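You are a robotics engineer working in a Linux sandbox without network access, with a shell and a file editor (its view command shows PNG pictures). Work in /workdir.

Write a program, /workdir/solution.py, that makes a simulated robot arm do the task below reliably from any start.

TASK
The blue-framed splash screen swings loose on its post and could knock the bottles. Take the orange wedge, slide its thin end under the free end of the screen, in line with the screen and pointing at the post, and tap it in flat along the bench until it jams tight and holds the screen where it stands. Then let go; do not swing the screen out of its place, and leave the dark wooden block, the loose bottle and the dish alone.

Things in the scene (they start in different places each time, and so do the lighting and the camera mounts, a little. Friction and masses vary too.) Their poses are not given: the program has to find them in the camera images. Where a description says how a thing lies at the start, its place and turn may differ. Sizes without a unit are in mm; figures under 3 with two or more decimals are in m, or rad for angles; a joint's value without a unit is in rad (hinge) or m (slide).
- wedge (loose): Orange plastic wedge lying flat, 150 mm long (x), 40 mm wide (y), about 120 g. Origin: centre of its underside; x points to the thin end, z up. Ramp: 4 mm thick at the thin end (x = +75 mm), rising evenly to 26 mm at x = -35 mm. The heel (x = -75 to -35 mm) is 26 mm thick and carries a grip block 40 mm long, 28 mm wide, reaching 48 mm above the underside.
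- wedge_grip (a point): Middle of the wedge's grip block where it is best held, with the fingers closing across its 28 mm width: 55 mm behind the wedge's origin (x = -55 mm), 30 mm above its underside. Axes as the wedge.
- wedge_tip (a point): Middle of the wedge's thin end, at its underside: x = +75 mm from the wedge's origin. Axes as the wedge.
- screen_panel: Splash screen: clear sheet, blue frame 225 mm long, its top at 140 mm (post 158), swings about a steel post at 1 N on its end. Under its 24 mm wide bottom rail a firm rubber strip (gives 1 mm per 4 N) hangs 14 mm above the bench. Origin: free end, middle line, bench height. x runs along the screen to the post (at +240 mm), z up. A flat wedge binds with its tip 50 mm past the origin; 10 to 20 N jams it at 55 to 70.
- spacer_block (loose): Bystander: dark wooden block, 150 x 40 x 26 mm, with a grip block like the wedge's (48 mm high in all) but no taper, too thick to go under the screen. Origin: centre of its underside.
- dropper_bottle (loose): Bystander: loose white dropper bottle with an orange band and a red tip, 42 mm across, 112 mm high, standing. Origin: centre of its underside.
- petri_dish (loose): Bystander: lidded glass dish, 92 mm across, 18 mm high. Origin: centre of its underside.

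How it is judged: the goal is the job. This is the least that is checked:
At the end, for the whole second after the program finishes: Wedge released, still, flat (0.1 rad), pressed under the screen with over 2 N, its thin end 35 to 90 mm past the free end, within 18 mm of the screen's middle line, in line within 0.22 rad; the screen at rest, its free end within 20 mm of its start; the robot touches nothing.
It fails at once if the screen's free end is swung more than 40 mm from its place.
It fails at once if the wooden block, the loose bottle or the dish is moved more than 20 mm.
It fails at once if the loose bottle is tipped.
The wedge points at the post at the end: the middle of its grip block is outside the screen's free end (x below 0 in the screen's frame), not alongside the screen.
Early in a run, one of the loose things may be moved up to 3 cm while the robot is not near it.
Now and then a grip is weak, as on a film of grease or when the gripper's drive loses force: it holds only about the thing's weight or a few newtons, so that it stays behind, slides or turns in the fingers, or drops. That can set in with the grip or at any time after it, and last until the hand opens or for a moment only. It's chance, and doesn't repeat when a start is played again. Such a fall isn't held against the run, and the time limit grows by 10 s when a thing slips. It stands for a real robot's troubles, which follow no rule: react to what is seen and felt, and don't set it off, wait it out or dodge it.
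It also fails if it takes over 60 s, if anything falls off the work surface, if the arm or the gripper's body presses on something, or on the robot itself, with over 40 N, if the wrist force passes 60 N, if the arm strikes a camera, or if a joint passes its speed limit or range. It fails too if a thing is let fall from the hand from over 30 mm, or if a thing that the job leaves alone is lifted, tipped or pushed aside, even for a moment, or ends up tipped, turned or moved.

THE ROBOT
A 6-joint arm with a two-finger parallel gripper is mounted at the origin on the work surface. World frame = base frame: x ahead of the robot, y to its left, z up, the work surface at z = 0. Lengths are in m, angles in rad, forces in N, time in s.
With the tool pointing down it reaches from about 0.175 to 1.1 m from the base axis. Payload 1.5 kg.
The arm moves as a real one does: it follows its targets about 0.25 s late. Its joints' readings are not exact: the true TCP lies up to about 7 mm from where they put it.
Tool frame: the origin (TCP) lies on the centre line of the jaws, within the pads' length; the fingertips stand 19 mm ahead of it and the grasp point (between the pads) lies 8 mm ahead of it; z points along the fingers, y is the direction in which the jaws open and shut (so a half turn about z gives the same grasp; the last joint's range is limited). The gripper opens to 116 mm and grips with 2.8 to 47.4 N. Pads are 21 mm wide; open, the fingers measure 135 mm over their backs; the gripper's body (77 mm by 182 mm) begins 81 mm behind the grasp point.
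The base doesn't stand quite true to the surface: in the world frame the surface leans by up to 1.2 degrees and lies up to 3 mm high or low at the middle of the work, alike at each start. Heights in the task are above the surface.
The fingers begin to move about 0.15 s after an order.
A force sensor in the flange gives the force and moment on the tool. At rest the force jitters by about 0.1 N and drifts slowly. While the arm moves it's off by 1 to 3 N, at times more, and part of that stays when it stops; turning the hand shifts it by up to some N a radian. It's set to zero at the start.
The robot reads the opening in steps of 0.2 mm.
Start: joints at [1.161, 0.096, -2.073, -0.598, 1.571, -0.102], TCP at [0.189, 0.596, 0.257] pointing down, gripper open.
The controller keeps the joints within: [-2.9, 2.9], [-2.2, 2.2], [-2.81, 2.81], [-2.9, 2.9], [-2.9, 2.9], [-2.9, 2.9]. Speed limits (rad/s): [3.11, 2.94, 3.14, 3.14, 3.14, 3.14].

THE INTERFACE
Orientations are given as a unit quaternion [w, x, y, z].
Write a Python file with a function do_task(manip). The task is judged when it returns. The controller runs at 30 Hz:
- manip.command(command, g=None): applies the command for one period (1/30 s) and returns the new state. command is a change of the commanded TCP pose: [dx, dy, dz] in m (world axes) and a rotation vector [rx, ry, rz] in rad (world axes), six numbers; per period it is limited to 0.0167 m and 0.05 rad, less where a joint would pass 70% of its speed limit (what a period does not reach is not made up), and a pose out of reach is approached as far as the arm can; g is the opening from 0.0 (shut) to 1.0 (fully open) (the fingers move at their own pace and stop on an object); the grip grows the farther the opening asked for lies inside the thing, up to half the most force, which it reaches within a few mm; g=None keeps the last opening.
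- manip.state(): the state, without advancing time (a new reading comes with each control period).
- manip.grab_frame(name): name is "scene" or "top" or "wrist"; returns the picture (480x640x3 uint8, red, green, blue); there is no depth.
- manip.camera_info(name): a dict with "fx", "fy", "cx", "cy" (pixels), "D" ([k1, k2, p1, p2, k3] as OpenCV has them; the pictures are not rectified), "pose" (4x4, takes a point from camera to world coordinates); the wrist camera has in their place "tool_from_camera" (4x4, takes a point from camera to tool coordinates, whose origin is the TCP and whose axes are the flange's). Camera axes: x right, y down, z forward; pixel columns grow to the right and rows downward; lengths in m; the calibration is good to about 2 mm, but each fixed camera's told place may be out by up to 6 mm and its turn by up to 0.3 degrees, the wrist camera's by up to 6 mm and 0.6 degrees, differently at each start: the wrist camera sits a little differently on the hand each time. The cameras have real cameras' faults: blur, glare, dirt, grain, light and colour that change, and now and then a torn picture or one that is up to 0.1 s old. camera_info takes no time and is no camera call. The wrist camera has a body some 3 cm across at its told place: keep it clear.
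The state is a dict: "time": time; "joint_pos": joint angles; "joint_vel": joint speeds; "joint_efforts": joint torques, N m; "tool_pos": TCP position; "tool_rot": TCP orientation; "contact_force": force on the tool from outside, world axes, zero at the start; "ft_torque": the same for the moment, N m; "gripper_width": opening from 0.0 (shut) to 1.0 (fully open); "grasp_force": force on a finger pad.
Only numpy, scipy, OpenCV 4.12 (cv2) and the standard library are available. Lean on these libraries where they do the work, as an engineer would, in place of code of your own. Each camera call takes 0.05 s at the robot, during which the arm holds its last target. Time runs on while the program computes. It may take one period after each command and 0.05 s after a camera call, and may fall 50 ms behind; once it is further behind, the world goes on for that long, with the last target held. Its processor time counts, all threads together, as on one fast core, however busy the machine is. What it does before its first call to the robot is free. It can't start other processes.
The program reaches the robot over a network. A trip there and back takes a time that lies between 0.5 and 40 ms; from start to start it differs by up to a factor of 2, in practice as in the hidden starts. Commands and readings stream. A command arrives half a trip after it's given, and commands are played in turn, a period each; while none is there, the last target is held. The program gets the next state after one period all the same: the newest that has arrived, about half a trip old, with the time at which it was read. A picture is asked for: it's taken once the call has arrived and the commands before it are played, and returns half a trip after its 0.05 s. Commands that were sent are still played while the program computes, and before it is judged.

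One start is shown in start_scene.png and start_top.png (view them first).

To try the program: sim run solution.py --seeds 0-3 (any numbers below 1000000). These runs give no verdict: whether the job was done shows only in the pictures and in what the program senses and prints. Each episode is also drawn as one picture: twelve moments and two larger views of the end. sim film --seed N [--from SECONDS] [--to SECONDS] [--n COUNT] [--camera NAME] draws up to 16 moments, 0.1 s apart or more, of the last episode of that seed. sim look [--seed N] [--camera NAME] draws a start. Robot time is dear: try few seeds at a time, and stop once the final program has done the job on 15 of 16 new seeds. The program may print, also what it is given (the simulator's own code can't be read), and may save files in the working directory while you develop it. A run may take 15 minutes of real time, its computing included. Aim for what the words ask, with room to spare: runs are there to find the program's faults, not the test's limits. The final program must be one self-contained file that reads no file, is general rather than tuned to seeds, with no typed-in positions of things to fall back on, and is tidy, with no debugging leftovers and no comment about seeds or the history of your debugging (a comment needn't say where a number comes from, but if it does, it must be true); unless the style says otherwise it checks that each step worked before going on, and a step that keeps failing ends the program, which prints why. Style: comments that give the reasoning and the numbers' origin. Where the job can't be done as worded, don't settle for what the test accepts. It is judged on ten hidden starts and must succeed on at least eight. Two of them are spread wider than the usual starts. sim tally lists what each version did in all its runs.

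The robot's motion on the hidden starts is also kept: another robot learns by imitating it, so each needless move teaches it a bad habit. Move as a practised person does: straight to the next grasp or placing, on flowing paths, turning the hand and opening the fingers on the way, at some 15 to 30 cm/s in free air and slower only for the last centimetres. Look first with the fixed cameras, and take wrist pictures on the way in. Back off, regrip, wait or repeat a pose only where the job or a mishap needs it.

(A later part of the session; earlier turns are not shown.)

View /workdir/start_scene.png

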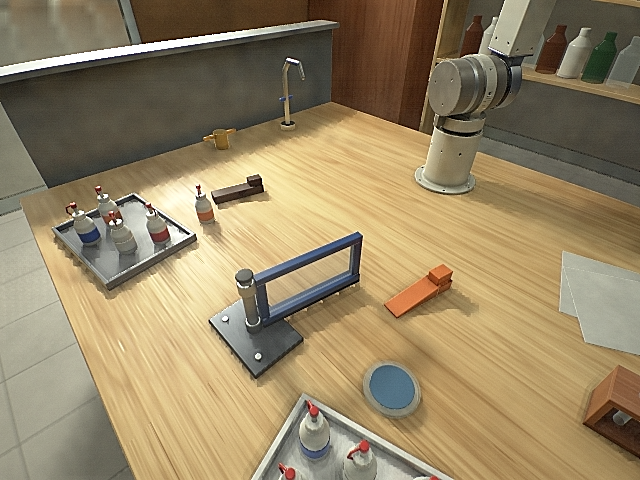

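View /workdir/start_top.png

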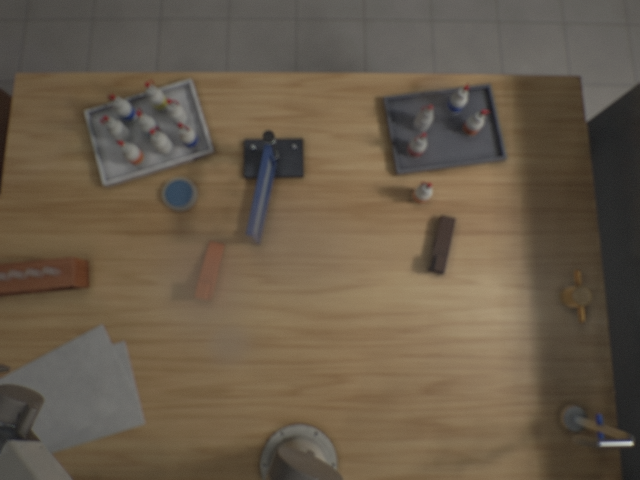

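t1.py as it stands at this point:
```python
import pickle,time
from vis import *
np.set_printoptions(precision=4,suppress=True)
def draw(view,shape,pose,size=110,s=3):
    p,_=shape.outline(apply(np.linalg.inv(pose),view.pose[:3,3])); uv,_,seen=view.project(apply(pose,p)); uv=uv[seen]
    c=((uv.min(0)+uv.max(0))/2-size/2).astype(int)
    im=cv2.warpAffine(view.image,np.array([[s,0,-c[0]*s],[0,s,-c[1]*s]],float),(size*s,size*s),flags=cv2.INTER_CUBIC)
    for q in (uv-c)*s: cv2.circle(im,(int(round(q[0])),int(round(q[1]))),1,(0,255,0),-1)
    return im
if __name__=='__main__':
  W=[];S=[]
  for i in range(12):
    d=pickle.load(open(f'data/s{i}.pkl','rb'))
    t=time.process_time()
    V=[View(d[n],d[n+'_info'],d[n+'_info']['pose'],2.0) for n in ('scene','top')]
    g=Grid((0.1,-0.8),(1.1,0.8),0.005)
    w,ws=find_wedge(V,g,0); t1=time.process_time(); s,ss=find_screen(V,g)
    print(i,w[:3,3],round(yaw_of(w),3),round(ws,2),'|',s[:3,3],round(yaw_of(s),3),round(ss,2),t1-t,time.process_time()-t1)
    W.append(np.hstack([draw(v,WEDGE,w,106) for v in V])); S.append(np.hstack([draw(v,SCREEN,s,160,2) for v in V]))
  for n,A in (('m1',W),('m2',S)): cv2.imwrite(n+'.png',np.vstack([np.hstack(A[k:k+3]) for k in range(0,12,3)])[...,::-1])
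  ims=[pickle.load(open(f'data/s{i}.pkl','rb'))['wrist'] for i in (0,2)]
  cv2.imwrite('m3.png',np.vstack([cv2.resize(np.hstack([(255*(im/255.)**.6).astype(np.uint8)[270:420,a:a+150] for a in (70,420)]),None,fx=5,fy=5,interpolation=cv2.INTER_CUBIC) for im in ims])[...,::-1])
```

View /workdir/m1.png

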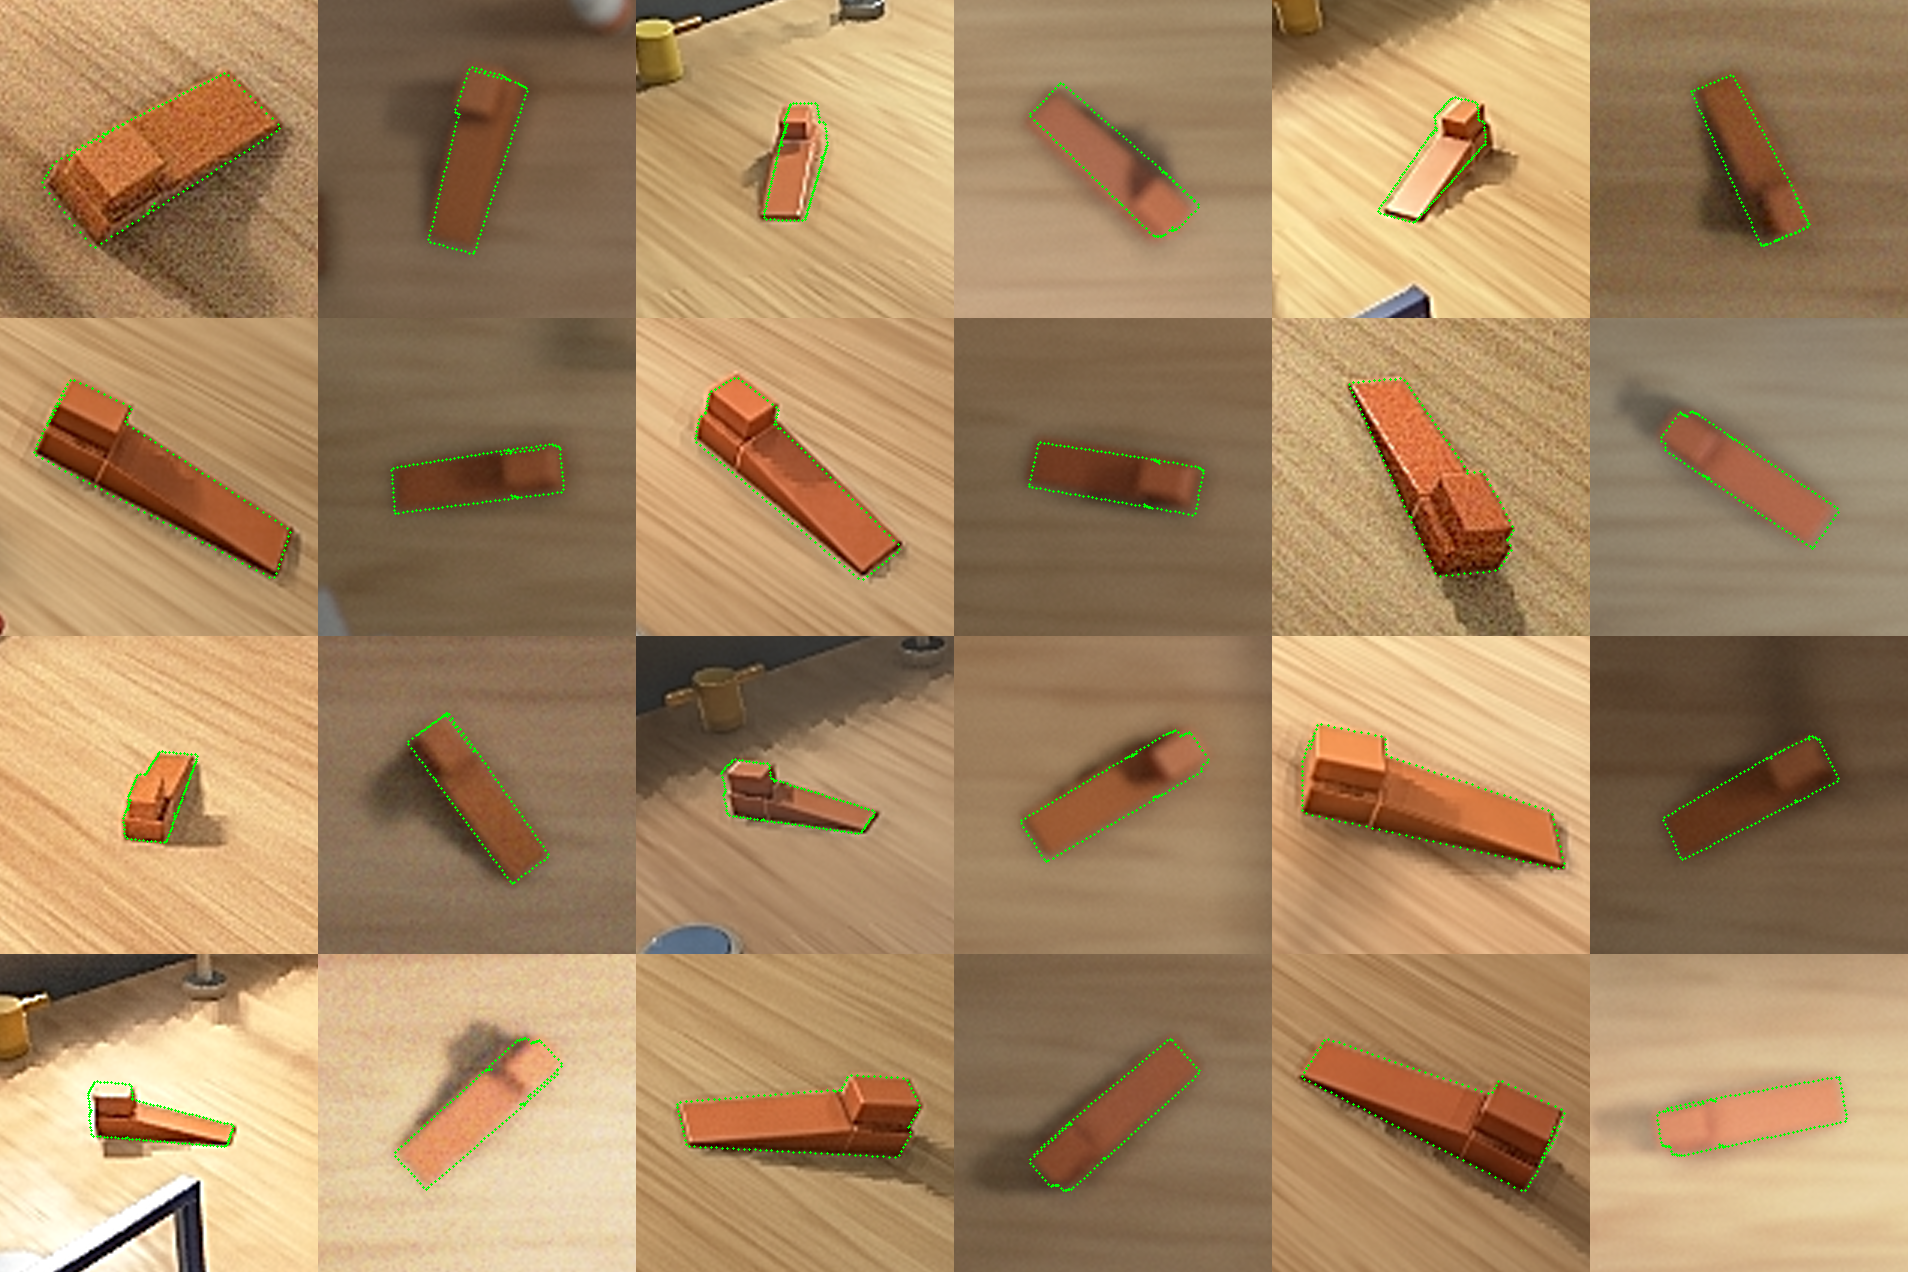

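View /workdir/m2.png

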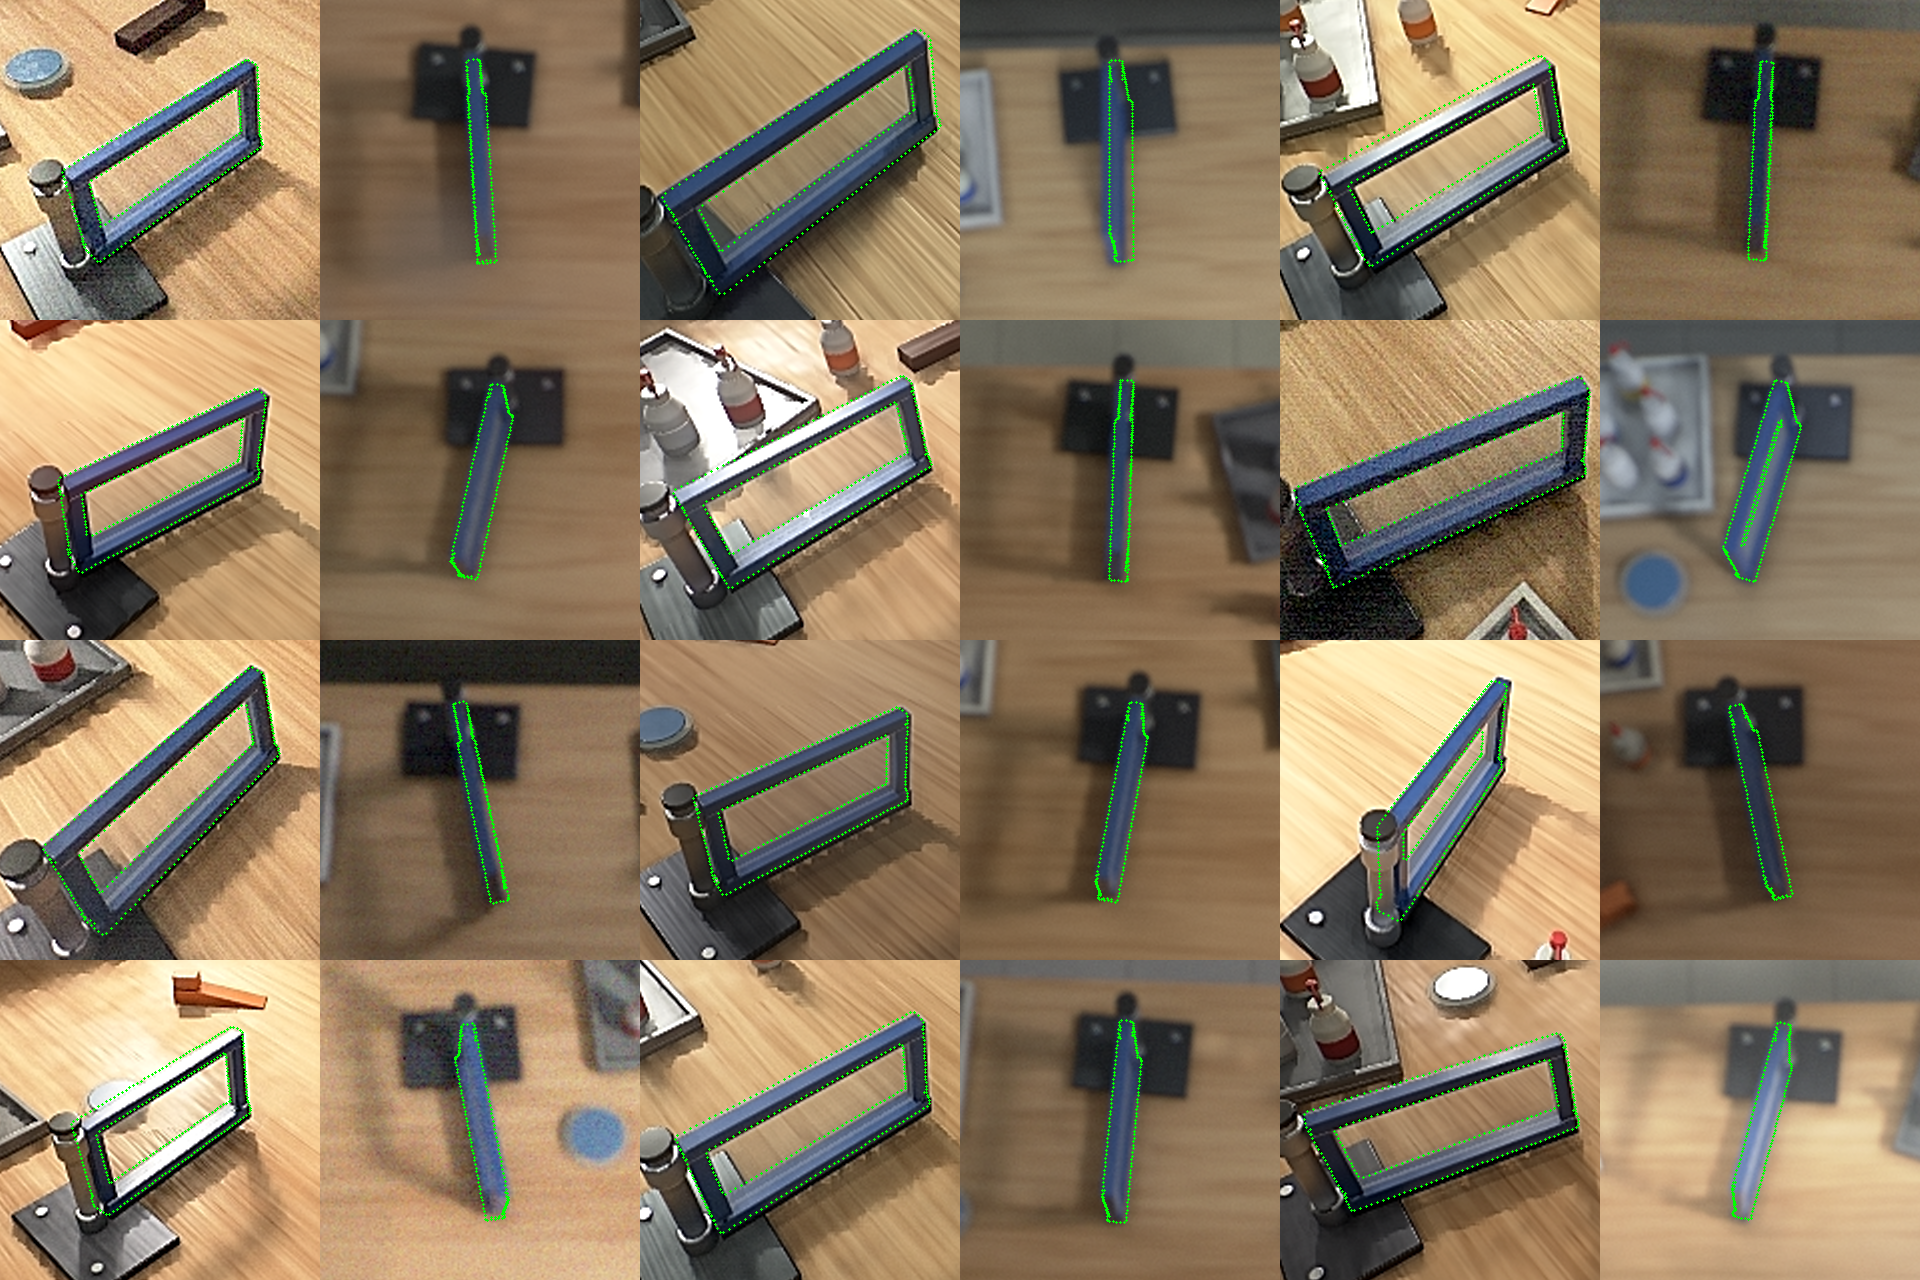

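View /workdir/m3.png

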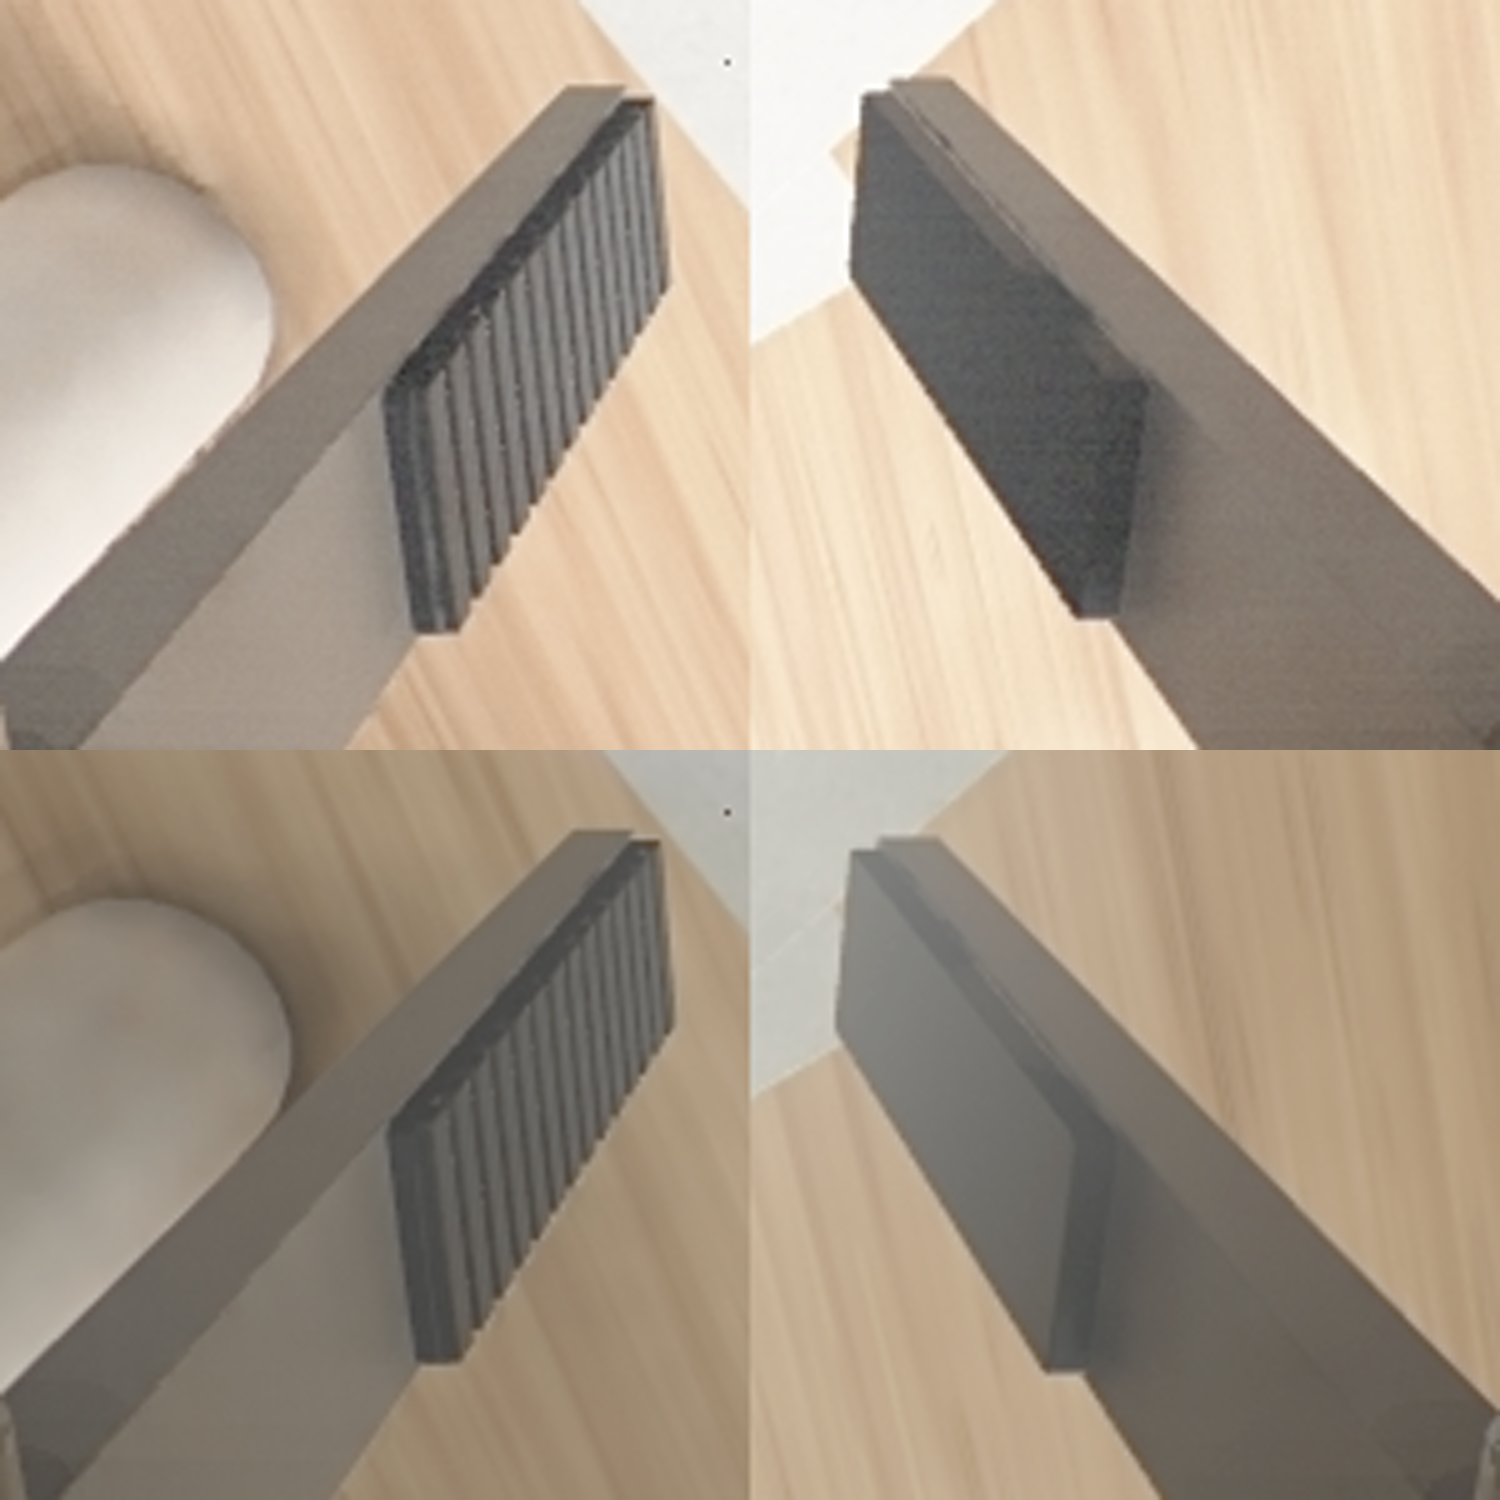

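```bash
cd /workdir; cat > t2.py <<'E'
from t1 import *
D=[pickle.load(open(f'data/s{i}.pkl','rb')) for i in range(12)]
d=D[2]; v=View(d['wrist'],d['wrist_info'],d['wrist_info']['tool_from_camera'])
def ray(u,w):
    p=cv2.undistortPoints(np.array([[[u,w]]],float),v.matrix,v.distortion)[0,0]; return v.pose[:3,:3]@np.r_[p,1]
def on(u,w,ax,val):
    r=ray(u,w); e=v.pose[:3,3]; return 1000*(e+r*(val-e[ax])/r[ax])
L=lambda x,y:(70+x/5-.4,270+(y-750)/5-.4); R=lambda x,y:(420+(x-750)/5-.4,270+(y-750)/5-.4)
for n,p in dict(a=L(660,842),b=L(675,1028),c=L(632,830),d=L(572,830),ra=R(850,850),rb=R(836,1028),rc=R(878,838),rd=R(938,838)).items(): print(n,on(*p,2,.019))
for n,p in dict(e=L(432,1125),f=L(462,1362)).items(): print(n,on(*p,1,-.0575))
for n,p in dict(e=R(1075,1125),f=R(1048,1372)).items(): print(n,on(*p,1,.0585))
print(on(*L(0,1405),0,.012),on(*R(1500,1415),0,.012),on(*L(415,1362),0,-.0105),on(*L(320,1499),0,-.012),on(320,432,0,.0385))
def fingers(w):
    h=w*500
    return [box((-a,a),sorted((s*(h+y0),s*(h+y1))),z) for s in (-1,1) for a,y0,y1,z in ((10.5,0,3.5,(-27,19)),(12,3.5,9.5,(-45,19)))]
F=Shape(fingers(.116),0.002)
out=[];O=[]
for d in D:
    v=View(d['wrist'],d['wrist_info'],d['wrist_info']['tool_from_camera'])
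    p,s=fit(F,np.eye(4),[v],DARK,np.array([.004,.004,.004,.004,.004,.006]),(.01,.006,.003,.002,.002))
    print(p[:3,3]*1000,Rotation.from_matrix(p[:3,:3]).as_rotvec(),s); O.append(p[:3,3])
    q,_=F.outline(apply(np.linalg.inv(p),v.pose[:3,3])); uv,_,_=v.project(apply(p,q))
    im=cv2.resize(v.image,None,fx=2,fy=2)
    for a in uv: cv2.circle(im,(int(a[0]*2+1),int(a[1]*2+1)),1,(0,255,0),-1)
    out.append(np.hstack([im[520:860,140:440],im[520:860,830:1130]]))
print(np.mean(O,0))
cv2.imwrite('m1.png',np.vstack([np.hstack(out[k:k+3]) for k in range(0,12,3)])[...,::-1])
E
python3 t2.py
```

View /workdir/m1.png

```text
a [  5.371  -58.0003  19.    ]
b [-14.6734 -58.1038  19.    ]
c [  6.6158 -60.6717  19.    ]
d [  6.5907 -66.6221  19.    ]
ra [ 4.5813 58.8051 19.    ]
rb [-14.601   58.9251  19.    ]
rc [ 5.8294 61.4701 19.    ]
rd [ 5.8085 67.4032 19.    ]
e [  6.0073 -57.5    -37.6687]
f [-13.3146 -57.5    -37.6535]
e [  5.6179  58.5    -36.8198]
f [-14.2259  58.5    -37.4024]
[ 12.     -62.9458 -76.7054] [ 12.      62.8913 -77.3049] [-10.5    -58.9927 -41.6236] [-12.     -60.2662 -53.9615] [  38.5       0.5059 -118.1228]
[-4.2088  0.9461 -3.9545] [ 0.0027 -0.0058 -0.0055] 0.3677346616124191
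[-3.6449 -4.6034 -2.0507] [ 0.0021 -0.0059  0.0002] 0.39210655961888674
[-5.3656  0.1658 -0.9475] [-0.0024 -0.0055  0.004 ] 0.33461901078574197
[-0.7016 -0.5768 -5.1184] [ 0.0016 -0.0057 -0.0014] 0.39558360508730755
[ 0.1838 -0.4818  2.3814] [ 0.0032 -0.005  -0.0049] 0.4177192852397685
[3.2769 0.7901 0.9466] [-0.001  -0.0053  0.0036] 0.42971854438051155
[-1.3929  1.0689 -6.3855] [ 0.0013 -0.0056 -0.0026] 0.38974607369392916
[-1.2732 -2.0758 -4.2998] [ 0.0012 -0.0054 -0.0031] 0.3853614772437159
[-2.5124 -2.6633 -3.3604] [-0.0015 -0.0056  0.005 ] 0.38759045104143264
[-0.9059  1.79   -3.2087] [-0.0007 -0.0031  0.0007] 0.4001211771080618
[-4.5543 -4.5832  0.6472] [ 0.0028 -0.0028 -0.0025] 0.4078032142155334
[-5.6726  1.3545 -0.5211] [-0.0029 -0.005   0.0031] 0.364624378804857
[-0.0022 -0.0007 -0.0022]
```

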